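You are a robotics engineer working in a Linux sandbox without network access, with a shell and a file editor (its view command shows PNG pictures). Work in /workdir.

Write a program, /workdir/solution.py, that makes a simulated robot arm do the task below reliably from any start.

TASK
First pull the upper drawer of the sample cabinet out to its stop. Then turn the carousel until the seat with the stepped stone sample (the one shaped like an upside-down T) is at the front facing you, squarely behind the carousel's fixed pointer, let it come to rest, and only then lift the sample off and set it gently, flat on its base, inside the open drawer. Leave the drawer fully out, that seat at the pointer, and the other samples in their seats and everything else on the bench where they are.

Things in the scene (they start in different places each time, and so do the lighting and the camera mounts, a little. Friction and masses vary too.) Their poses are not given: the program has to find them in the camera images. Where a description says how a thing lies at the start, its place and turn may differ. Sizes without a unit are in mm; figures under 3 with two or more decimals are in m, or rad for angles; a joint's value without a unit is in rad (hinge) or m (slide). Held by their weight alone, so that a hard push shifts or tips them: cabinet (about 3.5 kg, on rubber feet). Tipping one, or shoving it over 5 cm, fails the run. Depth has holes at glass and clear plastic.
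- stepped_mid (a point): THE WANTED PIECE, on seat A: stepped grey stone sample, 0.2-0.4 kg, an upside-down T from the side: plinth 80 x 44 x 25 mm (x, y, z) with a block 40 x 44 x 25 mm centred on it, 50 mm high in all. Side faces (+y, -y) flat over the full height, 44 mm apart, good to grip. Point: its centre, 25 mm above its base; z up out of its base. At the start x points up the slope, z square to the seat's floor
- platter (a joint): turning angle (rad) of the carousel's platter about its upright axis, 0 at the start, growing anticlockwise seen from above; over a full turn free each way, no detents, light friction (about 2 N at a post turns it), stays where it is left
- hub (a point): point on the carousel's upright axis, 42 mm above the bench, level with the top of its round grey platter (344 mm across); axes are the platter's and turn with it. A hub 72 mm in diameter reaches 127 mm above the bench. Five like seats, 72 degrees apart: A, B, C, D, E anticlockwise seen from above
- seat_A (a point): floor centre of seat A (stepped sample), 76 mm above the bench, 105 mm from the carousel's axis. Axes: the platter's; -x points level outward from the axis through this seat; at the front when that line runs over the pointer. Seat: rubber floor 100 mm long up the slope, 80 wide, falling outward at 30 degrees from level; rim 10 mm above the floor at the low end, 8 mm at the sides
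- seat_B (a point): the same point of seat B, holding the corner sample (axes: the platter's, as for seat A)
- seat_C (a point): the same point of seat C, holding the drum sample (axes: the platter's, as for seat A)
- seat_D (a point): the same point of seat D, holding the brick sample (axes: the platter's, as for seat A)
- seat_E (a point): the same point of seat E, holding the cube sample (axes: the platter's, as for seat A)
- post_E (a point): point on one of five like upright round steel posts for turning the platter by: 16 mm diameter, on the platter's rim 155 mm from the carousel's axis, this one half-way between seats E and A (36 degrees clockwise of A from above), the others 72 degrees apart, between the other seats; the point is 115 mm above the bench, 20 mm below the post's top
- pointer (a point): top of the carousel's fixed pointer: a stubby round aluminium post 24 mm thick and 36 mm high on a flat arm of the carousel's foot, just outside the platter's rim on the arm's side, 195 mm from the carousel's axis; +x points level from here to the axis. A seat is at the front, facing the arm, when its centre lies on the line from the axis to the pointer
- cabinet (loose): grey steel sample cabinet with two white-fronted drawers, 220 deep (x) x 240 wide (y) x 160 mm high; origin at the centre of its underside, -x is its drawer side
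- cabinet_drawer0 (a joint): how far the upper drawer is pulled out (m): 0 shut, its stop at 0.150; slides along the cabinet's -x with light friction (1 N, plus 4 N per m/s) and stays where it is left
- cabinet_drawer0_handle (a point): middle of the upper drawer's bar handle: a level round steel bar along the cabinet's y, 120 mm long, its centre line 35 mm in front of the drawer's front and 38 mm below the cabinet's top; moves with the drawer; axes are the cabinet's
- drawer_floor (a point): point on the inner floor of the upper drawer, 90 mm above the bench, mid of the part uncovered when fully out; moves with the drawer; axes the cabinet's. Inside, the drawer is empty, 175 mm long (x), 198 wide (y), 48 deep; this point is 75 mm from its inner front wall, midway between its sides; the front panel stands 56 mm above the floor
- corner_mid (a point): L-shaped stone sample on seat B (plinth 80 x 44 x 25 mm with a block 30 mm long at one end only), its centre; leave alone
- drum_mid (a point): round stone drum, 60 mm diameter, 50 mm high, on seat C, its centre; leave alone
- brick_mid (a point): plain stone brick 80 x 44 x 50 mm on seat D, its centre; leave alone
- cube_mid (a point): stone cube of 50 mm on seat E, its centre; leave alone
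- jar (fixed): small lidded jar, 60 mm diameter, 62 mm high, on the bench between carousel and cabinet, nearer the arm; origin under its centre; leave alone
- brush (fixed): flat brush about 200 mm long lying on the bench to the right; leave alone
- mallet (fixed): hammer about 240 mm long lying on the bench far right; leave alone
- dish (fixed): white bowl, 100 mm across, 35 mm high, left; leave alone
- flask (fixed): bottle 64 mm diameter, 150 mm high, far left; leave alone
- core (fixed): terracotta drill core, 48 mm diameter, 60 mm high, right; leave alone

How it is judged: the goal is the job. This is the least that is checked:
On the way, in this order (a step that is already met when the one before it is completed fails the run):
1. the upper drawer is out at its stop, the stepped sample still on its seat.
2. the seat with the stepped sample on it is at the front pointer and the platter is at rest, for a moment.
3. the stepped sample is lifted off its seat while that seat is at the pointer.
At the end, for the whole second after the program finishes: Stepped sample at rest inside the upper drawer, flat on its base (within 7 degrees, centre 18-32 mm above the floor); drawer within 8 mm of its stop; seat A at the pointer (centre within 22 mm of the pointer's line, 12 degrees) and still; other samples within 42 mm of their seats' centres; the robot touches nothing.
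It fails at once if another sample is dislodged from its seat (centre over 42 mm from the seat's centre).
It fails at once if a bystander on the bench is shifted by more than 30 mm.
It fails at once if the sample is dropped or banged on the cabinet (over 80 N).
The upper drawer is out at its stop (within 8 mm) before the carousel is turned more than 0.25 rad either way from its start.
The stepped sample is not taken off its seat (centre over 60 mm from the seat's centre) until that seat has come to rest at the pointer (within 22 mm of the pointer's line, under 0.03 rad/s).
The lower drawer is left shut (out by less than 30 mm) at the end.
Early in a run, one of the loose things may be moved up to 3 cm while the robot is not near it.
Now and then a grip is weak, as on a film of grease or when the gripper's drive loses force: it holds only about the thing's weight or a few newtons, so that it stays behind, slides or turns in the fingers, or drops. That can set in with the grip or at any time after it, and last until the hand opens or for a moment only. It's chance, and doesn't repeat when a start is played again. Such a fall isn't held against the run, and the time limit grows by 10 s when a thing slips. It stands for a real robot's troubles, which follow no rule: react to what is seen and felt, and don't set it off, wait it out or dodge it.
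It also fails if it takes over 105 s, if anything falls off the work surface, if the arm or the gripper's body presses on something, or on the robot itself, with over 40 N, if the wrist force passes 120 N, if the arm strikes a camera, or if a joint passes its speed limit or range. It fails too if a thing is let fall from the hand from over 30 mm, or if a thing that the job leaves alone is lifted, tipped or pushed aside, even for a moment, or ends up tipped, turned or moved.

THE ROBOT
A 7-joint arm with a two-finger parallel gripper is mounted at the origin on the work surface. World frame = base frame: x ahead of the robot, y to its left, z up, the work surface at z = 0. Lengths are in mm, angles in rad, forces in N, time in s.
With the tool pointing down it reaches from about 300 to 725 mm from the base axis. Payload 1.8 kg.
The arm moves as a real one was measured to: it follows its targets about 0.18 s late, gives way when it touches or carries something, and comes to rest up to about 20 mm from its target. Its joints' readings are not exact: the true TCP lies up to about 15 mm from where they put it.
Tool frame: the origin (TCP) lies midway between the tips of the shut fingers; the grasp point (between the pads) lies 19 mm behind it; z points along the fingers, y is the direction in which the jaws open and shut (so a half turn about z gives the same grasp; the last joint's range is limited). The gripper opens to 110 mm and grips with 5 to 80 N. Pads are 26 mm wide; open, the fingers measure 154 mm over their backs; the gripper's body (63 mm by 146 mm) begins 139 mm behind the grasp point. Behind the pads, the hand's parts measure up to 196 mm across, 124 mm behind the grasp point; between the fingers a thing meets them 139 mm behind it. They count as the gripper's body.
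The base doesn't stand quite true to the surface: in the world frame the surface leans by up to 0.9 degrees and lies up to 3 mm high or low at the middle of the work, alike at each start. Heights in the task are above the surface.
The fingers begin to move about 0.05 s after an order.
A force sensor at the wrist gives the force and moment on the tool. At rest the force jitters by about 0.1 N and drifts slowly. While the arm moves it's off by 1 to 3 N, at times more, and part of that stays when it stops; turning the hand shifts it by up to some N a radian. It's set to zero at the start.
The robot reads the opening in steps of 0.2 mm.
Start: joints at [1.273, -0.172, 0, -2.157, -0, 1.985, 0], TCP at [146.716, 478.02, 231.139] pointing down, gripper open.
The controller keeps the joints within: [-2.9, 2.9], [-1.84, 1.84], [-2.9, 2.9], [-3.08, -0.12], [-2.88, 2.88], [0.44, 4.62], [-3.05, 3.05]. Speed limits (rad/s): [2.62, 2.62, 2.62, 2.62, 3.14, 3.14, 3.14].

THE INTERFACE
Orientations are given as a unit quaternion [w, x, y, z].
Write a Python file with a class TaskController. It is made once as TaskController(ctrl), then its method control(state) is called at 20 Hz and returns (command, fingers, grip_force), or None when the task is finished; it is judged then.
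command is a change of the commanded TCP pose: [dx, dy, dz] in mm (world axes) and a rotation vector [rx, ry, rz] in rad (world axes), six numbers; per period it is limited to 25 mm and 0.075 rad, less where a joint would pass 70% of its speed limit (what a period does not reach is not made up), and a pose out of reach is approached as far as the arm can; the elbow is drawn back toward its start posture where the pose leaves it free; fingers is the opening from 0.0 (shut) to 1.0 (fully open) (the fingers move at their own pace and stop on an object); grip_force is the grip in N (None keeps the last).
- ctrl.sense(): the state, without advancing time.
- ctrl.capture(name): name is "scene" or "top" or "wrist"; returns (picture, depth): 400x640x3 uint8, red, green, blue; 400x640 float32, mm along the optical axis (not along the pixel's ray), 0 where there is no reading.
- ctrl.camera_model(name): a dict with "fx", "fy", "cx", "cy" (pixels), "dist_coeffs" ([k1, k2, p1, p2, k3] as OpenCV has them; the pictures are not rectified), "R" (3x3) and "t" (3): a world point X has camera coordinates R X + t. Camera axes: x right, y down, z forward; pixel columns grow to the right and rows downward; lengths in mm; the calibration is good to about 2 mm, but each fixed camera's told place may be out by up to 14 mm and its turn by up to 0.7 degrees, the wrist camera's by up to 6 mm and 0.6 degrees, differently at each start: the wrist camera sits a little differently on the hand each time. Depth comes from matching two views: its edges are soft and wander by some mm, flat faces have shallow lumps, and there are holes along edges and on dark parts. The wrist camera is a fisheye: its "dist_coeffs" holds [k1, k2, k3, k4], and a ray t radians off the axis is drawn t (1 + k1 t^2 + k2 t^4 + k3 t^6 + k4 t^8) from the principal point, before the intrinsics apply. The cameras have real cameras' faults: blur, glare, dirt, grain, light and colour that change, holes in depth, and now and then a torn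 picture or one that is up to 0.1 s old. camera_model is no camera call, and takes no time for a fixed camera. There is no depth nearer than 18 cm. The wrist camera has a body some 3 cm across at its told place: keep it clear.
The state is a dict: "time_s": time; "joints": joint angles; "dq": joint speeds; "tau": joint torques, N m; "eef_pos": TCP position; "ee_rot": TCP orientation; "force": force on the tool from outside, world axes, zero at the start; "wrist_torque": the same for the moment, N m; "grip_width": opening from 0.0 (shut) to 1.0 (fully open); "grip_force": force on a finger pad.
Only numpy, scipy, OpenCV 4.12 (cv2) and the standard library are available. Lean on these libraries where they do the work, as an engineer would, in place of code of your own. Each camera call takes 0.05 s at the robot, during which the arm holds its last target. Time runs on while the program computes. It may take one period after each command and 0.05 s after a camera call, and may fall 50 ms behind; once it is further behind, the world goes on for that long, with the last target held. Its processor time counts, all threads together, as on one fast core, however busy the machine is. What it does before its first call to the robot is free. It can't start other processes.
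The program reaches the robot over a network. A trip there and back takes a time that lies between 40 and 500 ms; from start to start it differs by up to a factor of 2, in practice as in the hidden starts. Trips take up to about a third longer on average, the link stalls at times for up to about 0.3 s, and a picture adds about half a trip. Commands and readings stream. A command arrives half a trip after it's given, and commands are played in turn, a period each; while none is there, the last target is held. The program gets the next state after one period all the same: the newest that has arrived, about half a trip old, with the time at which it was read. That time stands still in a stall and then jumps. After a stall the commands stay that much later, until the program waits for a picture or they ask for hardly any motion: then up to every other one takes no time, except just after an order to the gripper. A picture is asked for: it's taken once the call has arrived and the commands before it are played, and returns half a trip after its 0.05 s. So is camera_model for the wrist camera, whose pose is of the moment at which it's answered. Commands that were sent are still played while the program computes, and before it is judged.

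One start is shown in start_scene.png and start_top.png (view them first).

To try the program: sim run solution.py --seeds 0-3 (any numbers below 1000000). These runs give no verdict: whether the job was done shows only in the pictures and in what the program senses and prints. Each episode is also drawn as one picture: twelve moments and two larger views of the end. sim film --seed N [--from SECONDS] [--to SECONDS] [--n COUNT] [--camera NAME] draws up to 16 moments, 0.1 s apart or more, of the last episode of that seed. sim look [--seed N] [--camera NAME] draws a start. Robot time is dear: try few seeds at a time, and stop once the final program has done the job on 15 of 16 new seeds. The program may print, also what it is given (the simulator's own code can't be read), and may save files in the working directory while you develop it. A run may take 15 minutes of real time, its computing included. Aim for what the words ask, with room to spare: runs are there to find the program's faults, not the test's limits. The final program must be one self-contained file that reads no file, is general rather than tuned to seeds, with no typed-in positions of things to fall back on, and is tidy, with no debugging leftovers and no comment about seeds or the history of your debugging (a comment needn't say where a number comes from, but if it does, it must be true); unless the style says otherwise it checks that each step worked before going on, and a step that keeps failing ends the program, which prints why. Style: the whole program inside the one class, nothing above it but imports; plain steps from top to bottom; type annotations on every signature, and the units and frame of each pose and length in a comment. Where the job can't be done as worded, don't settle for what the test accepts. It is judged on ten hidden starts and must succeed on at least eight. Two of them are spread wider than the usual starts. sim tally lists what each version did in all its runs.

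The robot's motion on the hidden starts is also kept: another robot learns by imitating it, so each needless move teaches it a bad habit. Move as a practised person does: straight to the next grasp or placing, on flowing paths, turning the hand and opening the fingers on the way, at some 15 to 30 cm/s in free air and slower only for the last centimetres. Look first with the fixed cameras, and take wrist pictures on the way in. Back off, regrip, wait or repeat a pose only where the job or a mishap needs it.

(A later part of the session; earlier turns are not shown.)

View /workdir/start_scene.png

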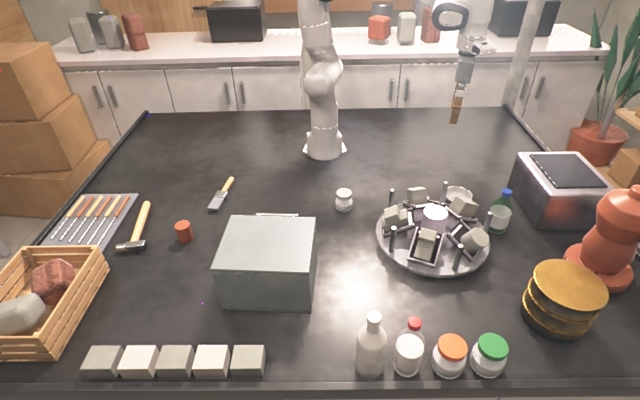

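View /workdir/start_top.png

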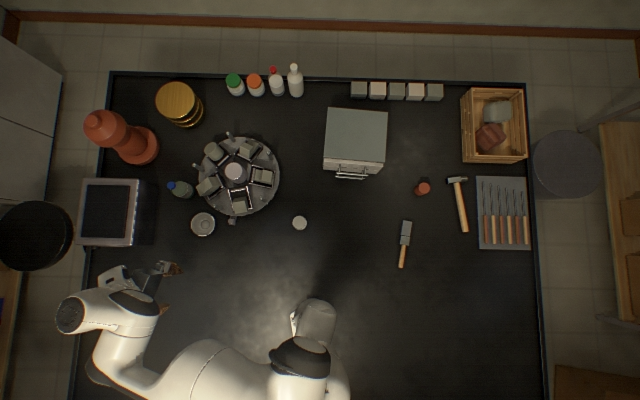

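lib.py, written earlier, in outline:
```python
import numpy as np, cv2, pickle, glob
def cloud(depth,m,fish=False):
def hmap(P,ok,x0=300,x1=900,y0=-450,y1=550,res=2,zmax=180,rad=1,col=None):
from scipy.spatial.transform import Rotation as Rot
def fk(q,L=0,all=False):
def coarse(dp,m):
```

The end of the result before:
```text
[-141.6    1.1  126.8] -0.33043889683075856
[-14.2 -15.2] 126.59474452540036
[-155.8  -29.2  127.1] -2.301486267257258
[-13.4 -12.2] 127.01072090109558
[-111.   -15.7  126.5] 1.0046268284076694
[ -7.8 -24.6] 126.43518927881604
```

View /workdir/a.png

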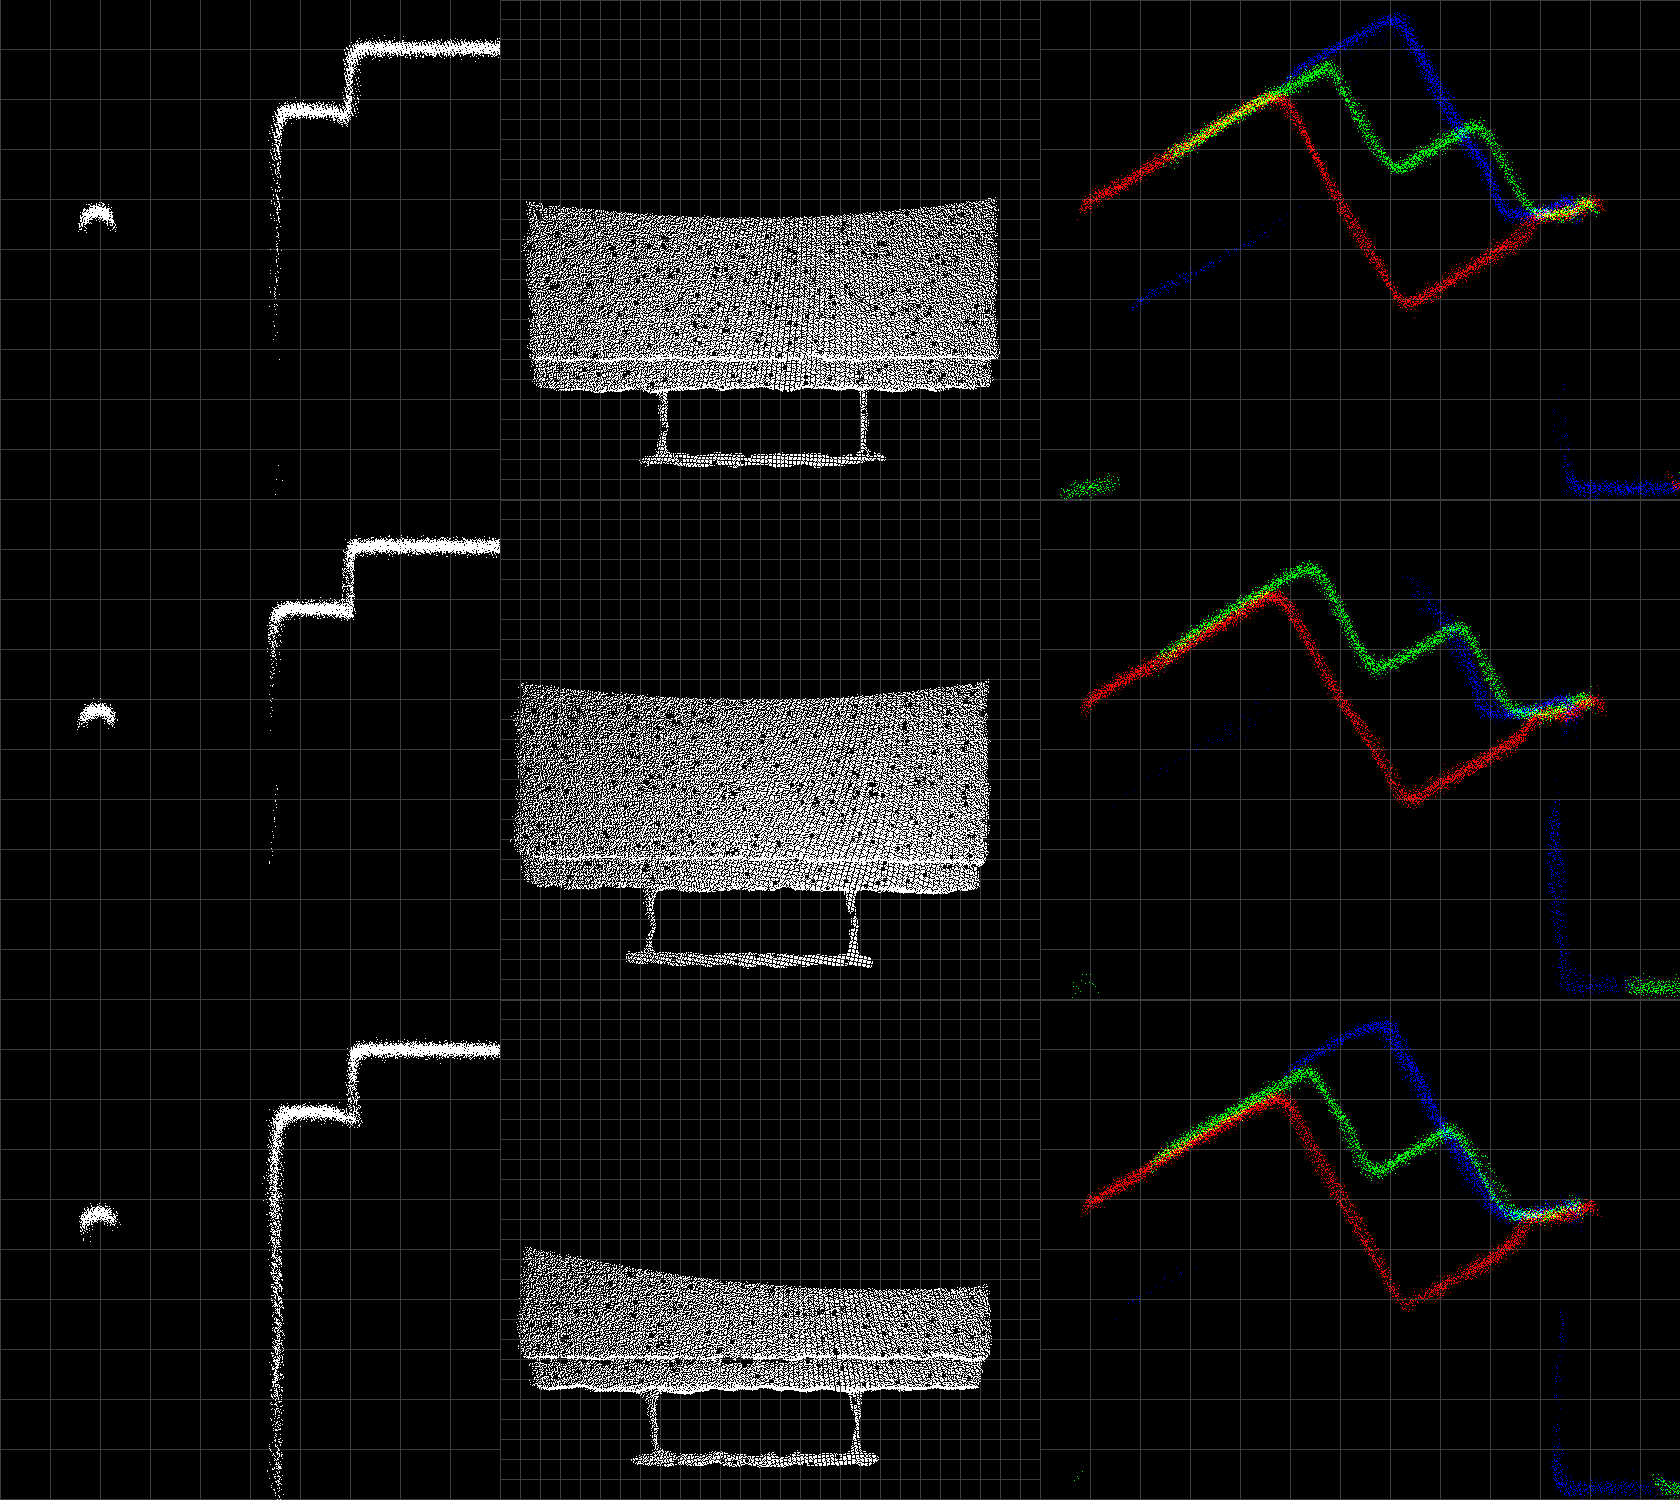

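```bash
cd /workdir; cat > solution.py <<'E'
from collections.abc import Generator, Sequence
from typing import Any

import cv2
import numpy as np
from scipy import interpolate, ndimage, optimize
from scipy.spatial.transform import RigidTransform as Pose
from scipy.spatial.transform import Rotation, Slerp


class TaskController:
    """Opens the drawer, turns the stepped sample to the pointer and puts it in the drawer.

    Units are mm, rad, N and s. Poses and points are in the world (base) frame as the
    joints read it, unless a comment names one of these frames:
      tool      origin at the TCP, z along the fingers, y across the jaws, camera on +x
      cabinet   origin under its centre on the bench, z up, drawers towards -x
      carousel  origin on its axis on the bench, z up, seat A towards -x; turns with the platter
      sample    origin at its centre, z up out of its base, x along its plinth
    A step is a generator that yields one command per control period.
    """

    Command = tuple[np.ndarray, float, float]
    Steps = Generator[Command, None, Any]
    Shape = tuple[np.ndarray, np.ndarray]  # signed distance grid (mm), its low corner (mm, own frame)

    PERIOD = 0.05  # s
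    TRIES = 3
    SPEED = 280.0  # mm/s in free air
    ACCELERATION = 600.0  # mm/s^2
    TURN_RATE = 0.9  # rad/s of the hand
    FULL_OPENING = 110.0  # mm between the pads
    PAD_DEPTH = 19.0  # mm from the grasp point to the TCP, along tool z
    GRID = 2.5  # mm, cell of the distance grids
    UP = np.array([0.0, 0.0, 1.0])

    TRAVEL = 150.0  # mm of drawer travel, along cabinet -x
    HANDLE = np.array([-160.0, 0.0, 122.0])  # mm, cabinet frame, drawer shut
    DRAWER_FLOOR = np.array([-185.0, 0.0, 90.0])  # mm, cabinet frame, drawer out
    SEAT_PITCH = 2 * np.pi / 5  # rad between seats, and between posts
    POST_RADIUS = 155.0  # mm from the carousel's axis
    POINTER_RADIUS = 195.0  # mm from the carousel's axis
    # Floor centre of seat A in the carousel frame (mm); x runs up the slope.
    SEAT = Pose.from_components([-105.0, 0.0, 76.0], Rotation.from_euler("y", -np.pi / 6))
    # The sample lying against that seat's low rim, in the carousel frame (mm).
    SEATED = SEAT * Pose.from_translation([-10.0, 0.0, 25.0])

    def __init__(self, ctrl: Any) -> None:
        self.ctrl = ctrl
        self.build_shapes()
        self.state = ctrl.sense()
        self.goal = self.tcp()  # where the TCP should be
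        self.sent = self.goal  # target that the arm holds: the goal plus the trim
        self.trim = np.zeros(3)  # mm, world axes; makes up for the arm's friction and sag
        self.trail = [self.goal.translation] * 40  # mm, goals of the past periods
        self.lag = 8  # periods from a command to the reading that shows it done
        self.read_at = 0.0  # s, time of the last reading used for the trim
        self.opening = self.FULL_OPENING  # mm, ordered
        self.squeeze = 20.0  # N, ordered
        self.bench = 0.0  # mm, world z of the bench under the hand
        self.steps = self.job()

    def control(self, state: dict[str, Any]) -> Command | None:
        self.state = state
        try:
            return next(self.steps, None)
        except RuntimeError as reason:
            print(f"Giving up: {reason}")
            return None

    # ------------------------------------------------------------------ the job

    def job(self) -> Steps:
        self.survey()
        yield from self.open_drawer()
        yield from self.turn_carousel()
        yield from self.store_sample()
        print("Done: the sample stands in the open drawer.")

    def survey(self) -> None:
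        """Finds the cabinet and the carousel roughly from above, and sets up the wrist camera."""
        model = self.ctrl.camera_model("top")
        depth = self.ctrl.capture("top")[1]
        self.calibrate_wrist()
        rays = self.pixel_rays(model)
        for _ in range(self.TRIES):
            points = self.camera_pose(model).apply((rays * depth[..., None])[depth > 0])
            points = points[(points[:, 0] > 200) & (points[:, 0] < 1000) & (abs(points[:, 1]) < 650)]
            plane = self.bench_plane(points)
            points[:, 2] -= points[:, :2] @ plane[:2] + plane[2] - self.bench
            if self.spot_cabinet(points) and self.spot_carousel(points):
                return
            depth = self.ctrl.capture("top")[1]
        raise RuntimeError("the top camera does not show both the cabinet and the carousel")

    def open_drawer(self) -> Steps:
        """Takes the bar from above, one finger behind it, and pulls until the stop is felt."""
        out = 0.0  # mm that the drawer is out
        for attempt in range(self.TRIES):
            self.opening = 38.0
            view = self.backed(self.handle_grasp(out), 85)
            yield from self.move(view, leave=60 if attempt else 0, arrive=0 if attempt else 40)
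            out = yield from self.look_at_drawer(out)
            yield from self.reach(self.handle_grasp(out))
            unloaded = self.state["force"]
            if not (yield from self.grip(11, 25)):
                yield from self.release(38)
                continue

            outward = self.cabinet.rotation.apply([-1, 0, 0])
            shut = self.tcp().translation - out * outward  # TCP if the drawer were shut
            beyond = Pose.from_translation((self.TRAVEL - out + 25) * outward) * self.goal
            pull = 0.0
            for pose in self.path(beyond, speed=160, creep=25):
                yield self.command(pose, along=outward)
                out = (self.tcp().translation - shut) @ outward
                pull = (unloaded - self.state["force"]) @ outward
                if pull > (7 if out > self.TRAVEL - 10 else 14) or self.width() < 4:
                    break
            self.relax()
            yield from self.release(38)
            if pull > 7 and out > self.TRAVEL - 10:
                return
        raise RuntimeError("the drawer does not come out to its stop")

    def turn_carousel(self) -> Steps:
        """Leads a post round the axis until seat A is seen at the pointer; ends above the sample."""
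        for _ in range(self.TRIES + 1):
            view = self.backed(self.post_grasp(self.plan_stroke()[0], outside=15), 80)
            yield from self.move(view, leave=80, arrive=30, opening=50)
            yield from self.look_at_carousel()
            start, turn = self.plan_stroke()
            grasp = self.post_grasp(start)
            if np.linalg.norm((grasp.inv() * view).translation[:2]) > 80:
                yield from self.move(self.backed(grasp, 80))
            yield from self.reach(grasp)
            unloaded = self.state["force"]
            if (yield from self.grip(16, 20)):
                yield from self.lead_post(start, turn, unloaded)
            self.relax()
            yield from self.release(50)

            view = self.backed(self.sample_grasp(self.turned_to(self.front) * self.SEATED), 95)
            yield from self.move(view, leave=90, arrive=30, opening=72)
            yield from self.look_at_carousel()
            if self.pointer_seen and abs(self.turn_left()) < np.radians(4):
                return
        raise RuntimeError("seat A is not seen to come to the pointer")

    def lead_post(self, start: float, turn: float, unloaded: np.ndarray) -> Steps:
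        """Carries the held post from world yaw `start` through `turn` (rad), unless it jams or is lost."""
        for done in self.progress(abs(turn) * self.POST_RADIUS, 150):
            yaw = start + done * turn
            tangent = np.array([np.sin(yaw), -np.cos(yaw), 0.0])
            yield self.command(self.post_grasp(yaw), along=tangent)
            if self.width() < 8 or np.linalg.norm(self.state["force"] - unloaded) > 25:
                break
        else:
            yield from self.settle(along=tangent)
        inward = self.carousel.translation - self.backed(self.tcp(), self.PAD_DEPTH).translation
        self.carousel = self.turned_to(self.yaw(self.carousel) + np.arctan2(inward[1], inward[0]) - start)

    def store_sample(self) -> Steps:
        """Moves the sample into the drawer, taking it up again from wherever a slip leaves it."""
        sample = self.find_sample(self.carousel * self.SEATED)
        for _ in range(self.TRIES + 1):
            if sample is None:
                raise RuntimeError("the stepped sample is nowhere to be seen")
            self.opening = 72.0
            yield from self.reach(self.sample_grasp(sample))
            held = self.tcp().inv() * sample  # the sample in the tool frame
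            yield from self.grip(44, 45)
            yield from self.carry(held)
            yield from self.look()
            self.cabinet = self.fit(self.open_cabinet_shape, self.cabinet, search=18)[0]
            sample = self.find_sample(self.tcp() * held)
            held = self.tcp().inv() * sample
            yield from self.set_down(held)
            sample = self.tcp() * held
            yield from self.release(72)
            yield from self.move(self.backed(self.goal, 100))
            yield from self.look_at_drawer(self.TRAVEL)
            sample = self.find_sample(sample)
            return

    def carry(self, held: Pose) -> Steps:
        """Lifts the sample (`held`: tool frame) and swings it over the drawer."""
        above = self.cabinet * Pose.from_translation(self.DRAWER_FLOOR + 110 * self.UP) * held.inv()
        top = above.translation[2] + 20
        via = [np.r_[self.goal.translation[:2], top], np.r_[above.translation[:2], top]]
        for pose in self.path(above, via):
            yield self.command(pose)

    def set_down(self, held: Pose) -> Steps:
        """Lowers the sample (`held`: tool frame) level until the drawer's floor bears it."""
        below = self.cabinet * Pose.from_translation(self.DRAWER_FLOOR + (25 - 12) * self.UP) * held.inv()
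        over = np.r_[below.translation[:2], self.goal.translation[2] - 30]
        hanging = self.state["force"][2]
        for pose in self.path(below, [over], speed=160, creep=20):
            yield self.command(pose)
            gap = self.tcp().translation[2] - below.translation[2] - 12  # mm under the sample
            if self.state["force"][2] - hanging > (4 if gap < 5 else 10):
                break
        self.relax()

    # ------------------------------------------------------------------ grasps

    def tool_at(self, point: np.ndarray, yaw: float, lean: float) -> Pose:
        """TCP pose with the grasp point at `point`; the fingers point down, and by `lean` towards `yaw`."""
        rotation = Rotation.from_euler("ZYX", [yaw, -lean, np.pi])
        return self.backed(Pose.from_components(point, rotation), -self.PAD_DEPTH)

    @staticmethod
    def lean_limit(distance: float) -> float:
        """Lean (rad) of the hand towards the base that the elbow allows `distance` mm from the base axis."""
        return float(np.clip((distance - 340) / 350, 0, np.pi / 6))

    def handle_grasp(self, out: float) -> Pose:
        """TCP pose on the bar of a drawer that is `out` mm out, with the jaws along the pull."""
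        pulled = self.cabinet.apply(self.HANDLE - [self.TRAVEL, 0, 0])
        lean = min(0.26, self.lean_limit(np.hypot(*pulled[:2])))
        facing = self.tool_at(self.cabinet.apply(self.HANDLE - [out, 0, 0]), self.yaw(self.cabinet), lean)
        return facing * self.upright([0, 0, 0], -np.pi / 2)

    def post_grasp(self, yaw: float, outside: float = 0.0) -> Pose:
        """TCP pose `outside` mm outward of the post that has the axis at world `yaw`; jaws along the rim."""
        point = self.turned_to(yaw).apply([-self.POST_RADIUS - outside, 0, 118])
        lean = min(0.26, self.lean_limit(np.hypot(*self.carousel.translation[:2]) - self.POINTER_RADIUS))
        return self.tool_at(point, yaw, lean)

    def plan_stroke(self) -> tuple[float, float]:
        """World yaw of the post whose arc stays nearest the front, and the turn to give it (rad)."""
        turn = float(np.clip(self.turn_left(), -2.3, 2.3))
        posts = self.yaw(self.carousel) + (np.arange(5) + 0.5) * self.SEAT_PITCH
        return posts[np.argmax(np.cos(posts + turn / 2 - self.front))], turn

    def sample_grasp(self, sample: Pose) -> Pose:
        """TCP pose with the pads on the side faces, above the centre of mass, as square as the arm can."""
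        point = sample.apply([0, 0, 4])
        across, top = sample.rotation.apply([[0, 1, 0], [0, 0, 1]])
        ahead = np.cross(across, self.UP)
        ahead *= np.sign(ahead @ point)
        lean = np.clip(np.arctan2(-top @ ahead, top[2]), -0.2, self.lean_limit(np.hypot(*point[:2]) - 30))
        return self.tool_at(point, np.arctan2(ahead[1], ahead[0]), lean)

    # ------------------------------------------------------------------ motion

    def command(self, goal: Pose, along: np.ndarray | None = None) -> Command:
        """One period towards `goal`. A guided hand is trimmed only `along` its free world direction."""
        if self.state["time_s"] > self.read_at:
            self.read_at = self.state["time_s"]
            due = np.array(self.trail[-self.lag - 2:-self.lag + 3])
            errors = np.linspace(due[:-1], due[1:], 10).reshape(-1, 3) - self.state["eef_pos"]
            error = np.clip(errors[np.argmin(np.linalg.norm(errors, axis=1))], -8, 8)
            if along is not None:
                error = along * (error @ along)
            self.trim = np.clip(self.trim + 0.7 / self.lag * error, -25, 25)
        target = Pose.from_translation(self.trim) * goal
        change = np.r_[target.translation - self.sent.translation,
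                       (target.rotation * self.sent.rotation.inv()).as_rotvec()]
        self.goal, self.sent = goal, target
        self.trail = self.trail[1:] + [goal.translation]
        return change, self.opening / self.FULL_OPENING, self.squeeze

    def hold(self) -> Command:
        """One period with the arm's target unchanged."""
        return self.command(self.goal, along=np.zeros(3))

    def relax(self) -> None:
        """Makes the place where the hand is its target, so that it stops pressing on what it holds."""
        self.goal = Pose.from_components(self.state["eef_pos"], self.goal.rotation)
        self.trail = [self.goal.translation] * len(self.trail)
        self.trim = np.zeros(3)

    def progress(self, length: float, speed: float, creep: float = 0.0) -> np.ndarray:
        """Share of a `length` mm way done in each period, at up to `speed` mm/s; the last `creep` mm slowly."""
        length = max(length, 1.0)
        marks = np.linspace(0, length, 401)
        done = (marks[1:] + marks[:-1]) / 2
        ramps = np.sqrt(2 * self.ACCELERATION * np.minimum(done, (length - done) / 2))
        slowing = np.sqrt(20.0**2 + self.ACCELERATION * np.maximum(length - creep - done, 0))
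        times = np.r_[0, np.cumsum(np.diff(marks) / np.minimum(np.minimum(ramps, slowing), speed))]
        shares = np.interp(np.arange(0, times[-1] + 2 * self.PERIOD, self.PERIOD), times, marks / length)
        return np.clip(ndimage.uniform_filter1d(shares, 3, mode="nearest"), 0, 1)

    def path(self, end: Pose, via: Sequence[np.ndarray] = (), speed: float = SPEED,
             creep: float = 0.0) -> list[Pose]:
        """TCP poses, one per period, to `end` along a curve that rounds the corners `via` (mm)."""
        corners = np.array([self.goal.translation, *via, end.translation])
        guides = [corners[0]]
        for first, second in zip(corners, corners[1:]):
            inset = (second - first) * min(0.45, 80 / (np.linalg.norm(second - first) + 1e-6))
            guides += [first + inset, second - inset, second]
        knots = np.r_[0, 0, 0, np.linspace(0, 1, len(guides) - 2), 1, 1, 1]
        curve = interpolate.BSpline(knots, guides, 3)(np.linspace(0, 1, 200))
        way = np.r_[0, np.cumsum(np.linalg.norm(np.diff(curve, axis=0), axis=1) + 1e-6)]
        turning_way = max(way[-1] - creep, 1.0)
        angle = (end.rotation * self.goal.rotation.inv()).magnitude()
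        speed = min(speed, self.TURN_RATE * turning_way / (angle + 1e-6))
        shares = self.progress(way[-1], speed, creep)
        places = interpolate.make_interp_spline(way / way[-1], curve, k=1)(shares)
        turns = Slerp([0, 1], Rotation.concatenate([self.goal.rotation, end.rotation]))
        poses = Pose.from_components(places, turns(np.minimum(shares * max(way[-1], 1.0) / turning_way, 1)))
        return [poses[i] for i in range(len(poses))]

    def move(self, end: Pose, leave: float = 0.0, arrive: float = 0.0, opening: float | None = None) -> Steps:
        """Goes to `end`, the first `leave` and last `arrive` mm along the fingers; `opening` (mm) is set half-way."""
        via = [self.backed(pose, way).translation for pose, way in ((self.goal, leave), (end, arrive)) if way]
        poses = self.path(end, via)
        for count, pose in enumerate(poses):
            if opening is not None and count == len(poses) // 2:
                self.opening = opening
            yield self.command(pose)

    def reach(self, grasp: Pose) -> Steps:
        """Lines up with `grasp` and slides the open fingers in."""
        for pose in self.path(grasp, [self.backed(grasp, 60).translation], speed=150):
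            yield self.command(pose)
        yield from self.settle()

    def settle(self, along: np.ndarray | None = None) -> Steps:
        """Lets the hand come within a few mm of its goal, or only `along` one world direction."""
        for _ in range(3 * self.lag):
            error = self.goal.translation - self.state["eef_pos"]
            if np.linalg.norm(error) < 4 if along is None else abs(error @ along) < 2:
                return
            yield self.command(self.goal, along)

    def grip(self, size: float, force: float) -> Steps:
        """Shuts the fingers with `force` N; tells whether they stopped on something about `size` mm thick."""
        self.opening, self.squeeze = 0.0, force
        widths = [self.width()] * 2
        for _ in range(self.lag + 20):
            yield self.hold()
            widths.append(self.width())
            if widths[-1] < size + 6 and widths[-2] - widths[-1] < 0.5 and self.state["grip_force"] > force / 2:
                break
        return abs(self.width() - size) < 6

    def release(self, opening: float) -> Steps:
        """Opens the fingers to `opening` mm and waits until they are seen to part."""
        self.opening = opening
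        parted = min(self.width() + 6, opening - 2)
        for _ in range(self.lag + 30):
            yield self.hold()
            if self.width() > parted:
                return
        raise RuntimeError("the fingers do not open")

    # ------------------------------------------------------------------ seeing

    def calibrate_wrist(self) -> None:
        """Times the link, and corrects the wrist camera's told mount by where it sees the fingers."""
        asked = self.ctrl.sense()["time_s"]
        depth = self.ctrl.capture("wrist")[1]
        trip = np.clip((self.ctrl.sense()["time_s"] - asked - 0.05) / 1.5, 0.04, 0.6)  # s
        self.lag = round((trip + 0.21) / self.PERIOD)
        model = self.ctrl.camera_model("wrist")
        self.wrist_rays = self.pixel_rays(model, step=2)
        self.mount = self.tcp().inv() * self.camera_pose(model)  # the camera in the tool frame
        for _ in range(self.TRIES):
            points = self.wrist_points(depth)
            points = points[abs(points[:, 2] + 28) < 12]
            fingers = [points[points[:, 1] > 0], points[points[:, 1] < 0]]
            if min(len(finger) for finger in fingers) > 30:
                break
            depth = self.ctrl.capture("wrist")[1]
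        else:
            raise RuntimeError("the wrist camera does not see the fingers")
        # In the tool frame the fingers' near sides lie at x = 13 mm, and their pads evenly about y = 0.
        side = np.mean([np.percentile(finger[:, 0], 80) for finger in fingers])
        middle = (np.percentile(fingers[0][:, 1], 10) + np.percentile(fingers[1][:, 1], 90)) / 2
        self.mount = Pose.from_translation(np.clip([13 - side, -middle, 0], -8, 8)) * self.mount
        self.level(self.wrist_points(depth))

    def wrist_points(self, depth: np.ndarray) -> np.ndarray:
        """Points (mm, tool frame) of a wrist depth picture, without those smeared across edges."""
        spread = cv2.morphologyEx(depth, cv2.MORPH_GRADIENT, np.ones((3, 3)))[::2, ::2]
        depth = depth[::2, ::2]
        return self.mount.apply((self.wrist_rays * depth[..., None])[(depth > 0) & (spread < 8)])

    def level(self, points: np.ndarray) -> None:
        """Keeps tool-frame `points` as the world cloud, turned about the TCP so that the bench is level."""
        tcp = self.tcp()
        plane = self.bench_plane(tcp.apply(points))
        tilt = Rotation.align_vectors(self.UP, [-plane[0], -plane[1], 1])[0]
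        self.cloud = (tilt * tcp.rotation).apply(points) + tcp.translation
        self.bench = plane @ [*tcp.translation[:2], 1]

    def look(self) -> Steps:
        """Takes a wrist cloud as soon as the hand has slowed enough for its pose to be known."""
        for _ in range(self.lag - 2):
            yield self.command(self.goal)
        depth = self.ctrl.capture("wrist")[1]
        self.state = self.ctrl.sense()
        self.level(self.wrist_points(depth))

    def look_at_drawer(self, out: float) -> Steps:
        """Refines the cabinet's pose from the wrist; returns how far (mm) the drawer is out, given a guess."""
        for _ in range(self.TRIES):
            yield from self.look()
            shape = self.shut_cabinet_shape if out < 5 else self.drawer_shape
            drawer, share = self.fit(shape, self.cabinet * Pose.from_translation([-out, 0, 0]), search=60)
            if share > 0.6:
                self.cabinet = drawer * Pose.from_translation([out, 0, 0])
                return out
        raise RuntimeError("the wrist camera does not find the drawer")

    def look_at_carousel(self) -> Steps:
        """Refines the carousel's pose and the pointer's direction from the wrist."""
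        for _ in range(self.TRIES):
            yield from self.look()
            self.carousel = self.fit(self.carousel_shape, self.carousel, search=30)[0]
            self.carousel = self.best_turn(self.cloud, self.SEAT_PITCH)
            self.carousel, share = self.fit(self.carousel_shape, self.carousel)
            if share > 0.7:
                self.find_pointer()
                return
        raise RuntimeError("the wrist camera does not find the carousel")

    def spot_cabinet(self, points: np.ndarray) -> bool:
        """Looks for the cabinet's top, 220 x 240 mm and 160 mm high, among the top camera's points."""
        tops = self.plan_view(points[abs(points[:, 2] - self.bench - 160) < 14])
        tops = cv2.morphologyEx(tops, cv2.MORPH_OPEN, np.ones((5, 5)))
        outlines = cv2.findContours(tops, cv2.RETR_EXTERNAL, cv2.CHAIN_APPROX_SIMPLE)[0]
        boxes = [cv2.minAreaRect(np.float32(self.plan_place(outline[:, 0, ::-1]))) for outline in outlines]
        misfits = [np.abs(np.sort(box[1]) - [220, 240]).sum() for box in boxes]
        if min(misfits, default=np.inf) > 70:
            return False
        centre, _, degrees = boxes[np.argmin(misfits)]
        self.cabinet = self.upright([*centre, self.bench], np.radians((degrees + 45) % 90 - 45))
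        return True

    def spot_carousel(self, points: np.ndarray) -> bool:
        """Looks for a raised disc, 344 mm across, among the top camera's points."""
        height = points[:, 2] - self.bench
        raised = np.float32(self.plan_view(points[(height > 25) & (height < 140)]))
        raised -= self.plan_view(points[(height < 15) | (height > 150)])
        radius = 4 * np.hypot(*np.mgrid[-50:51, -50:51])
        disc = np.float32(radius < 172)
        match = cv2.filter2D(raised, -1, 2 * disc - (radius < 200), borderType=cv2.BORDER_CONSTANT)
        if match.max() < 0.6 * disc.sum():
            return False
        centre = self.plan_place(np.array(np.unravel_index(match.argmax(), match.shape)))
        self.carousel = self.upright([*centre, self.bench], 0)
        self.cloud = points
        for _ in range(2):
            self.carousel = self.fit(self.carousel_shape, self.best_turn(points, np.radians(6)))[0]
        # World yaw from the pointer to the axis; until the pointer is seen, all that is known is its side.
        self.front = np.arctan2(centre[1], centre[0])
        self.pointer_seen = False
        return True

    def best_turn(self, points: np.ndarray, step: float) -> Pose:
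        """The carousel's pose, turned by the multiple of `step` (rad) that best explains the samples."""
        local = self.carousel.inv().apply(points)
        points = self.thinned(points[(np.hypot(*local[:, :2].T) < 180) & (abs(local[:, 2] - 110) < 35)], 1500)
        poses = [self.turned_to(self.yaw(self.carousel) + turn) for turn in np.arange(0, 6.28, step)]
        costs = [self.misfit(self.carousel_shape, pose.inv().apply(points)) for pose in poses]
        return poses[np.argmin(costs)]

    def find_pointer(self) -> None:
        """Updates the front from the pointer's top, 24 mm across and 36 mm high, if the cloud shows it."""
        points = self.cloud - self.carousel.translation
        points = points[(abs(np.hypot(*points[:, :2].T) - 205) < 25) & (abs(points[:, 2] - 36) < 4)]
        for blob in self.clusters(points, 15):
            centre, radius = cv2.minEnclosingCircle(np.float32(blob[:, :2]))
            yaw = np.arctan2(-centre[1], -centre[0])
            if 7 < radius < 16 and abs(np.hypot(*centre) - self.POINTER_RADIUS) < 6 and np.cos(yaw - self.front) > 0:
                self.front, self.pointer_seen = yaw, True
                return

    def find_sample(self, guess: Pose) -> Pose | None:
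        """The sample's pose, if the cloud shows it close to `guess`."""
        sample, share = self.fit(self.sample_shape, guess, free=True)
        return sample if share > 0.6 else None

    def fit(self, shape: Shape, guess: Pose, search: float = 0.0, free: bool = False) -> tuple[Pose, float]:
        """Fits `shape` to the cloud within `search` mm of `guess`, keeping it upright unless `free`.

        Returns its pose and the share of the points near it that lie on it.
        """
        points = guess.inv().apply(self.cloud[self.cloud[:, 2] > self.bench + 12])  # mm, guess's frame
        shift = np.zeros(3)
        if search:
            points = self.thinned(points, 8000)
            probes = self.thinned(points[self.distance(shape, points) < search], 400)
            steps = np.arange(-search, search + 1, 6)
            shifts = np.stack(np.meshgrid(steps, steps, self.bench - guess.translation[2]), -1).reshape(-1, 3)
            shift = shifts[np.argmin(self.misfit(shape, probes - shifts[:, None]))]
        near = self.distance(shape, points - shift) < 10
        if free:
            near &= points[:, 2] > -12
        points = self.thinned(points[near], 1500)
        if len(points) < 150:
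            return guess, 0.0

        def correction(values: np.ndarray) -> Pose:
            return Pose.from_components(values[:3], Rotation.from_rotvec(
                values[3:] / 100 if free else values[3] / 100 * self.UP))

        def gaps(values: np.ndarray) -> np.ndarray:
            return self.distance(shape, correction(values).apply(points, inverse=True))

        result = optimize.least_squares(gaps, np.r_[shift, np.zeros(3 if free else 1)],
                                        loss="cauchy", f_scale=2.0, ftol=1e-4, max_nfev=25)
        return guess * correction(result.x), float(np.mean(abs(result.fun) < 3))

    @staticmethod
    def pixel_rays(model: dict[str, Any], step: int = 1) -> np.ndarray:
        """Ray of every `step`-th pixel, in the camera frame, scaled to unit depth."""
        pixels = np.stack(np.meshgrid(np.arange(0.0, 640, step), np.arange(0.0, 400, step)), -1)
        matrix = np.array([[model["fx"], 0, model["cx"]], [0, model["fy"], model["cy"]], [0, 0, 1]])
        lens = np.array(model["dist_coeffs"], float)
        undistort = cv2.fisheye.undistortPoints if len(lens) == 4 else cv2.undistortPoints
        flat = undistort(pixels.reshape(-1, 1, 2), matrix, lens).reshape(pixels.shape)
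        return np.dstack([flat, np.ones(pixels.shape[:2])])

    @staticmethod
    def camera_pose(model: dict[str, Any]) -> Pose:
        """The camera's told pose in the world."""
        return Pose.from_components(model["t"], Rotation.from_matrix(model["R"])).inv()

    def bench_plane(self, points: np.ndarray) -> np.ndarray:
        """(a, b, c) of the bench z = a x + b y + c (mm, world) among `points`."""
        low = self.thinned(points[abs(points[:, 2]) < 35], 3000)
        plane = np.array([0, 0, self.bench])
        if len(low) > 300:
            plane[2] = np.median(low[:, 2])
            terms = np.c_[low[:, :2], np.ones(len(low))]
            for band in (15, 8, 5, 3):
                near = abs(terms @ plane - low[:, 2]) < band
                plane = np.linalg.lstsq(terms[near], low[near, 2])[0]
        return plane

    @staticmethod
    def plan_view(points: np.ndarray) -> np.ndarray:
        """Mask of the 4 mm cells that hold `points`; rows from world x = 200 mm, columns from y = -650 mm."""
        counts = np.histogram2d(*points[:, :2].T, bins=(200, 325), range=((200, 1000), (-650, 650)))[0]
        return cv2.morphologyEx(np.uint8(counts > 0), cv2.MORPH_CLOSE, np.ones((3, 3)))

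    @staticmethod
    def plan_place(cells: np.ndarray) -> np.ndarray:
        """World x, y (mm) of plan view cells given as (row, column)."""
        return 4.0 * cells + [202, -648]

    @staticmethod
    def clusters(points: np.ndarray, least: int) -> list[np.ndarray]:
        """Groups of at least `least` points that hang together seen from above, largest first."""
        if not len(points):
            return []
        cells = tuple(((points[:, :2] - points[:, :2].min(0)) // 5).astype(int).T)
        taken = np.zeros([index.max() + 1 for index in cells], bool)
        taken[cells] = True
        labels = ndimage.label(taken, np.ones((3, 3)))[0][cells]
        return sorted((points[labels == label] for label in np.flatnonzero(np.bincount(labels) >= least)),
                      key=len, reverse=True)

    @staticmethod
    def thinned(points: np.ndarray, count: int) -> np.ndarray:
        """At most `count` of the points."""
        return points[np.random.default_rng(0).choice(len(points), min(count, len(points)), replace=False)]

    # ------------------------------------------------------------------ shapes

    def build_shapes(self) -> None:
        """Tabulates the signed distance to each thing; all sizes are mm in that thing's own frame."""

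        def grid(low: Sequence[float], high: Sequence[float]) -> np.ndarray:
            axes = [np.arange(a, b + 1, self.GRID) for a, b in zip(low, high)]
            return np.stack(np.meshgrid(*axes, indexing="ij"), -1)

        def solid(excess: np.ndarray) -> np.ndarray:
            return np.linalg.norm(np.maximum(excess, 0), axis=-1) + np.minimum(excess.max(-1), 0)

        def box(at: np.ndarray, centre: Sequence[float], size: Sequence[float]) -> np.ndarray:
            return solid(abs(at - centre) - np.divide(size, 2))

        def rod(at: np.ndarray, centre: Sequence[float], diameter: float, length: float, axis: int = 2) -> np.ndarray:
            radial = np.linalg.norm(np.delete(at - centre, axis, -1), axis=-1)
            return solid(np.stack([radial - diameter / 2, abs(at - centre)[..., axis] - length / 2], -1))

        def within(frame: Pose, at: np.ndarray) -> np.ndarray:
            return (at - frame.translation) @ frame.rotation.as_matrix()

        def stepped(at: np.ndarray) -> np.ndarray:
            return np.minimum(box(at, [0, 0, -12.5], [80, 44, 25]), box(at, [0, 0, 0], [40, 44, 50]))

        def drawer(at: np.ndarray) -> np.ndarray:
            tray = np.maximum(box(at, [-22, 0, 112], [182, 206, 52]), -box(at, [-22.5, 0, 140], [175, 198, 100]))
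            return np.min([tray, box(at, [-117.5, 0, 115], [15, 230, 63]), rod(at, self.HANDLE, 11, 120, axis=1),
                           *(rod(at, [-142, y, 122], 8, 35, axis=0) for y in (-50, 50))], axis=0)

        at = grid([-70, -50, -55], [70, 50, 55])
        self.sample_shape = stepped(at), at[0, 0, 0]

        at = grid([-340, -145, 0], [130, 145, 185])
        body = np.min([box(at, [0, 0, 80], [220, 240, 160]), drawer(at + [0, 0, 70])], axis=0)
        self.body_shape = body, at[0, 0, 0]
        self.drawer_shape = drawer(at), at[0, 0, 0]
        self.shut_cabinet_shape = np.minimum(body, self.drawer_shape[0]), at[0, 0, 0]
        self.open_cabinet_shape = np.minimum(body, drawer(at + [self.TRAVEL, 0, 0])), at[0, 0, 0]

        at = grid([-195, -195, 20], [195, 195, 160])
        carousel = np.minimum(rod(at, [0, 0, 36], 344, 12), rod(at, [0, 0, 82], 72, 90))
        seats = []  # the grid in the frames of seats A to E
        for yaw in self.SEAT_PITCH * np.arange(5):
            seat = within(self.upright([0, 0, 0], yaw) * self.SEAT, at)
            tray = np.maximum(box(seat, [-2, 0, 1], [105, 90, 14]), -box(seat, [10, 0, 20], [120, 80, 40]))
            post = self.upright([0, 0, 0], yaw + self.SEAT_PITCH / 2).apply([-self.POST_RADIUS, 0, 85])
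            carousel = np.min([carousel, tray, rod(at, post, 16, 100)], axis=0)
            seats.append(seat)
        carousel = np.min([carousel, box(seats[1], [-10, 0, 12.5], [80, 44, 25]),
                           box(seats[1], [15, 0, 25], [30, 44, 50]), rod(seats[2], [-20, 0, 25], 60, 50),
                           box(seats[3], [-10, 0, 25], [80, 44, 50]), box(seats[4], [-25, 0, 25], [50, 50, 50])], axis=0)
        self.emptied_carousel_shape = carousel, at[0, 0, 0]
        self.carousel_shape = np.minimum(carousel, stepped(within(self.SEATED, at))), at[0, 0, 0]

    def distance(self, shape: Shape, points: np.ndarray) -> np.ndarray:
        """Signed distance (mm) to `shape` of `points` in its frame."""
        values, low = shape
        cells = (points - low) / self.GRID
        inside = np.clip(cells, 0, np.array(values.shape) - 1)
        return (ndimage.map_coordinates(values, np.moveaxis(inside, -1, 0), order=1)
                + self.GRID * np.linalg.norm(cells - inside, axis=-1))

    def misfit(self, shape: Shape, points: np.ndarray) -> np.ndarray:
        """Summed gap (mm) between `shape` and `points` in its frame; a stray point counts as 10 mm."""
        return np.minimum(abs(self.distance(shape, points)), 10).sum(-1)

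    # ------------------------------------------------------------------ frames and readings

    def tcp(self) -> Pose:
        """The TCP's pose as last read."""
        return Pose.from_components(self.state["eef_pos"], Rotation.from_quat(self.state["ee_rot"], scalar_first=True))

    def width(self) -> float:
        """The opening (mm) as last read."""
        return self.state["grip_width"] * self.FULL_OPENING

    def turned_to(self, yaw: float) -> Pose:
        """The carousel's pose if its platter stood at world `yaw` (rad)."""
        return self.upright(self.carousel.translation, yaw)

    def turn_left(self) -> float:
        """Shortest turn (rad, anticlockwise from above) that brings seat A to the pointer."""
        return (self.front - self.yaw(self.carousel) + np.pi) % (2 * np.pi) - np.pi

    @staticmethod
    def upright(place: Sequence[float], yaw: float) -> Pose:
        """Pose at `place` (mm), turned by `yaw` (rad) about z."""
        return Pose.from_components(place, Rotation.from_euler("z", yaw))

    @staticmethod
    def yaw(pose: Pose) -> float:
        """World heading (rad) of the pose's x axis."""
        x, y, _ = pose.rotation.apply([1, 0, 0])
        return np.arctan2(y, x)

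    @staticmethod
    def backed(pose: Pose, way: float) -> Pose:
        """A TCP pose drawn back by `way` mm along the fingers."""
        return pose * Pose.from_translation([0, 0, -way])
E
cat > off.py <<'E'
from lib import *
import time
from solution import TaskController as TC, Pose
np.set_printoptions(precision=1,suppress=True,linewidth=200)
class C:
    def sense(s): return s.st
    def capture(s,n): return s.d[n][:2]
    def camera_model(s,n): return s.d[n][2]
c=C();c.st=pickle.load(open(glob.glob('data/p*')[0],'rb'))['st'];t0=time.time();T=TC(c);print(time.time()-t0)
P=lambda p:(p.translation,p.rotation.as_euler('ZYX',degrees=True))
of=T.fit
def fit(*a,**k):
    t=time.process_time();r=of(*a,**k);print('     fit',*P(r[0]),round(r[1],2),'%.3f'%(time.process_time()-t));return r
T.fit=fit
def ident():
    l=T.carousel.inv().apply(T.cloud);p=T.cloud[(np.hypot(*l[:,:2].T)<180)&(abs(l[:,2]-110)<35)]
    print('  id',[round(T.misfit(T.carousel_shape,T.turned_to(T.yaw(T.carousel)+k*T.SEAT_PITCH).inv().apply(p))/len(p),2).item() for k in range(5)])
if __name__=='__main__':
  for f in sorted(glob.glob('data/p*')):
    c.d=pickle.load(open(f,'rb'));T.state=c.st=c.d['st'];t=time.process_time();T.survey();print(f,*P(T.cabinet),*P(T.carousel),T.mount.translation,time.process_time()-t);ident()
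  for f in sorted(glob.glob('data/q*')):
    log,sh=pickle.load(open(f,'rb'));c.d={'top':sh[0][1:4],'wrist':sh[1][1:4]};T.state=c.st=sh[1][4];print(f);T.survey()
    for i in(2,3,4,5):
        c.d['wrist']=sh[i][1:4];c.st=sh[i][4];t=time.process_time()
        list(T.look_at_drawer(0) if i<4 else T.look_at_carousel());print(i,time.process_time()-t,T.pointer_seen,np.degrees(T.front))
        if i>3: ident();print('   sample',*P((T.carousel*T.SEATED).inv()*T.find_sample(T.carousel*T.SEATED)))
E
OPENBLAS_NUM_THREADS=1 python3 off.py
```

```text
7.3213276863098145
     fit [ 504.5 -298.1    7.9] [64.7  0.   0. ] 0.59 0.037
     fit [ 504.1 -297.9    8.1] [64.7  0.   0. ] 0.57 0.020
data/p0_871.pkl [646.6 182.3   7.6] [-5.2  0.   0. ] [ 504.1 -297.9    8.1] [64.7  0.   0. ] [  77.5  -19.  -222.6] 0.21218574200000084
  id [3.32, 4.61, 3.92, 4.36, 4.39]
     fit [546.3 233.4   8. ] [84.  0.  0.] 0.59 0.042
     fit [546.8 233.4   7.7] [83.9  0.   0. ] 0.59 0.030
data/p1_868.pkl [ 736.8 -279.2    6.2] [1.5 0.  0. ] [546.8 233.4   7.7] [83.9  0.   0. ] [  81.4  -21.1 -222.6] 0.22647188399999862
  id [2.99, 4.43, 3.82, 4.23, 4.3]
     fit [577.8 318.9   5.5] [57.  0.  0.] 0.58 0.057
     fit [577.7 318.1   6. ] [57.1  0.   0. ] 0.59 0.028
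data/p2_872.pkl [ 688.1 -210.3    4.9] [-7.4  0.   0. ] [577.7 318.1   6. ] [57.1  0.   0. ] [  82.2  -20.6 -222.6] 0.26169342300000054
  id [3.33, 4.54, 4.08, 4.48, 4.54]
     fit [ 528.4 -242.7    9.1] [65.5  0.   0. ] 0.6 0.039
     fit [ 528.3 -242.5    9. ] [65.4  0.   0. ] 0.58 0.017
data/p3_869.pkl [644.  284.    7.7] [0. 0. 0.] [ 528.3 -242.5    9. ] [65.4  0.   0. ] [  80.6  -15.5 -222.6] 0.2205096270000002
  id [2.97, 4.64, 3.98, 4.3, 4.43]
     fit [616.6 180.9   1.1] [55.6  0.   0. ] 0.56 0.039
     fit [617.2 182.2   1.3] [55.6  0.   0. ] 0.55 0.033
data/p4_1627.pkl [ 645.1 -244.3   -0.3] [-5.9  0.   0. ] [617.2 182.2   1.3] [55.6  0.   0. ] [  76.8  -19.1 -222.6] 0.2292547349999996
  id [3.13, 4.59, 4.11, 4.35, 4.76]
     fit [ 600.4 -199.9    5.9] [59.7  0.   0. ] 0.57 0.040
     fit [ 600.3 -199.9    6.2] [59.5  0.   0. ] 0.58 0.024
data/p5_1705.pkl [758.7 212.4   3.7] [-7.9  0.   0. ] [ 600.3 -199.9    6.2] [59.5  0.   0. ] [  73.8  -20.6 -222.6] 0.22134989399999938
  id [3.31, 4.63, 4.04, 4.48, 4.53]
data/q_-211.pkl
     fit [577.8 318.9   5.6] [57.  0.  0.] 0.58 0.050
     fit [577.7 318.1   6. ] [57.1  0.   0. ] 0.59 0.025
     fit [ 711.8 -213.6    7. ] [-7.9  0.   0. ] 1.0 0.047
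2 0.05670547099999901 False 28.97037043510444
     fit [ 712.3 -213.     7.5] [-7.7  0.   0. ] 1.0 0.053
3 0.0630119520000001 False 28.97037043510444
     fit [572.8 311.4   7.6] [57.  0.  0.] 0.86 0.034
     fit [573.7 311.    7.7] [57.1  0.   0. ] 0.88 0.022
4 0.07225372699999966 True -6.877874691133215
  id [1.78, 3.16, 2.53, 3.0, 3.14]
     fit [506.5 209.3 102.8] [ 57.4 -29.7  -0. ] 1.0 0.036
   sample [5.  1.1 0. ] [0.3 0.3 0.1]
     fit [571.3 317.    9.9] [57.4  0.   0. ] 0.84 0.037
     fit [571.4 316.9   9.9] [57.5  0.   0. ] 0.87 0.016
5 0.06853222700000039 True -6.793364955239081
  id [1.8, 3.33, 2.53, 3.48, 3.22]
     fit [506.  214.7 104.9] [ 57.3 -30.2   0. ] 1.0 0.037
   sample [ 5.3  0.3 -0.4] [-0.2 -0.2 -0.1]
data/q_-279.pkl
     fit [546.3 233.4   7.9] [84.  0.  0.] 0.59 0.039
     fit [546.8 233.4   7.6] [83.9  0.   0. ] 0.59 0.027
     fit [ 745.6 -305.5    8.7] [4.4 0.  0. ] 1.0 0.050
2 0.06130753699999936 False 23.37566299916361
     fit [ 746.1 -304.1    9. ] [4.5 0.  0. ] 1.0 0.054
3 0.06453316200000003 False 23.37566299916361
     fit [540.  228.9   8.3] [85.6  0.   0. ] 0.85 0.039
     fit [539.8 229.1   8.3] [85.6  0.   0. ] 0.87 0.018
4 0.07350926300000005 True -7.459171937944353
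  id [1.56, 3.09, 2.13, 3.15, 2.98]
     fit [529.5 107.1 103. ] [ 84.8 -29.6  -0.4] 1.0 0.029
   sample [ 4.3  0.9 -0.1] [-0.6  0.4 -0.8]
     fit [540.  234.2  10.7] [85.9  0.   0. ] 0.86 0.032
     fit [539.8 234.5  10.7] [85.9  0.   0. ] 0.88 0.020
5 0.06902148200000013 True -7.43355453304932
  id [1.52, 2.96, 2.14, 3.3, 2.8]
     fit [530.8 113.2 105.4] [ 85.9 -29.8   0.7] 1.0 0.037
   sample [ 5.   0.3 -0.5] [0.  0.2 0.7]
data/q_284.pkl
     fit [ 528.4 -242.7    9.1] [65.5  0.   0. ] 0.6 0.038
     fit [ 528.3 -242.5    9.1] [65.4  0.   0. ] 0.58 0.019
     fit [697.2 256.1  11.1] [-1.1  0.   0. ] 1.0 0.053
2 0.06272509499999934 False -24.72027270960395
     fit [696.9 257.1  10.8] [-1.1  0.   0. ] 1.0 0.053
3 0.06172207200000024 False -24.72027270960395
     fit [ 532.6 -269.5    4.5] [65.  0.  0.] 0.84 0.041
     fit [ 532.8 -269.8    4.5] [65.  0.  0.] 0.85 0.019
4 0.07523989699999944 True 8.393421549548467
  id [1.8, 3.36, 2.55, 3.2, 3.33]
     fit [ 480.5 -380.7   99. ] [ 64.6 -30.4   0.6] 1.0 0.029
   sample [ 4.   0.6 -0.2] [-0.4 -0.4  0.4]
     fit [ 535.  -266.8    7.4] [65.2  0.   0. ] 0.87 0.040
     fit [ 535.1 -266.6    7.3] [65.2  0.   0. ] 0.87 0.014
5 0.06955906600000006 True 7.865242363892846
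  id [1.62, 3.12, 2.35, 3.43, 3.06]
     fit [ 483.4 -377.5  101.9] [ 64.9 -29.8  -0.3] 1.0 0.026
   sample [ 4.2  0.3 -0.3] [-0.2  0.2 -0.4]
```

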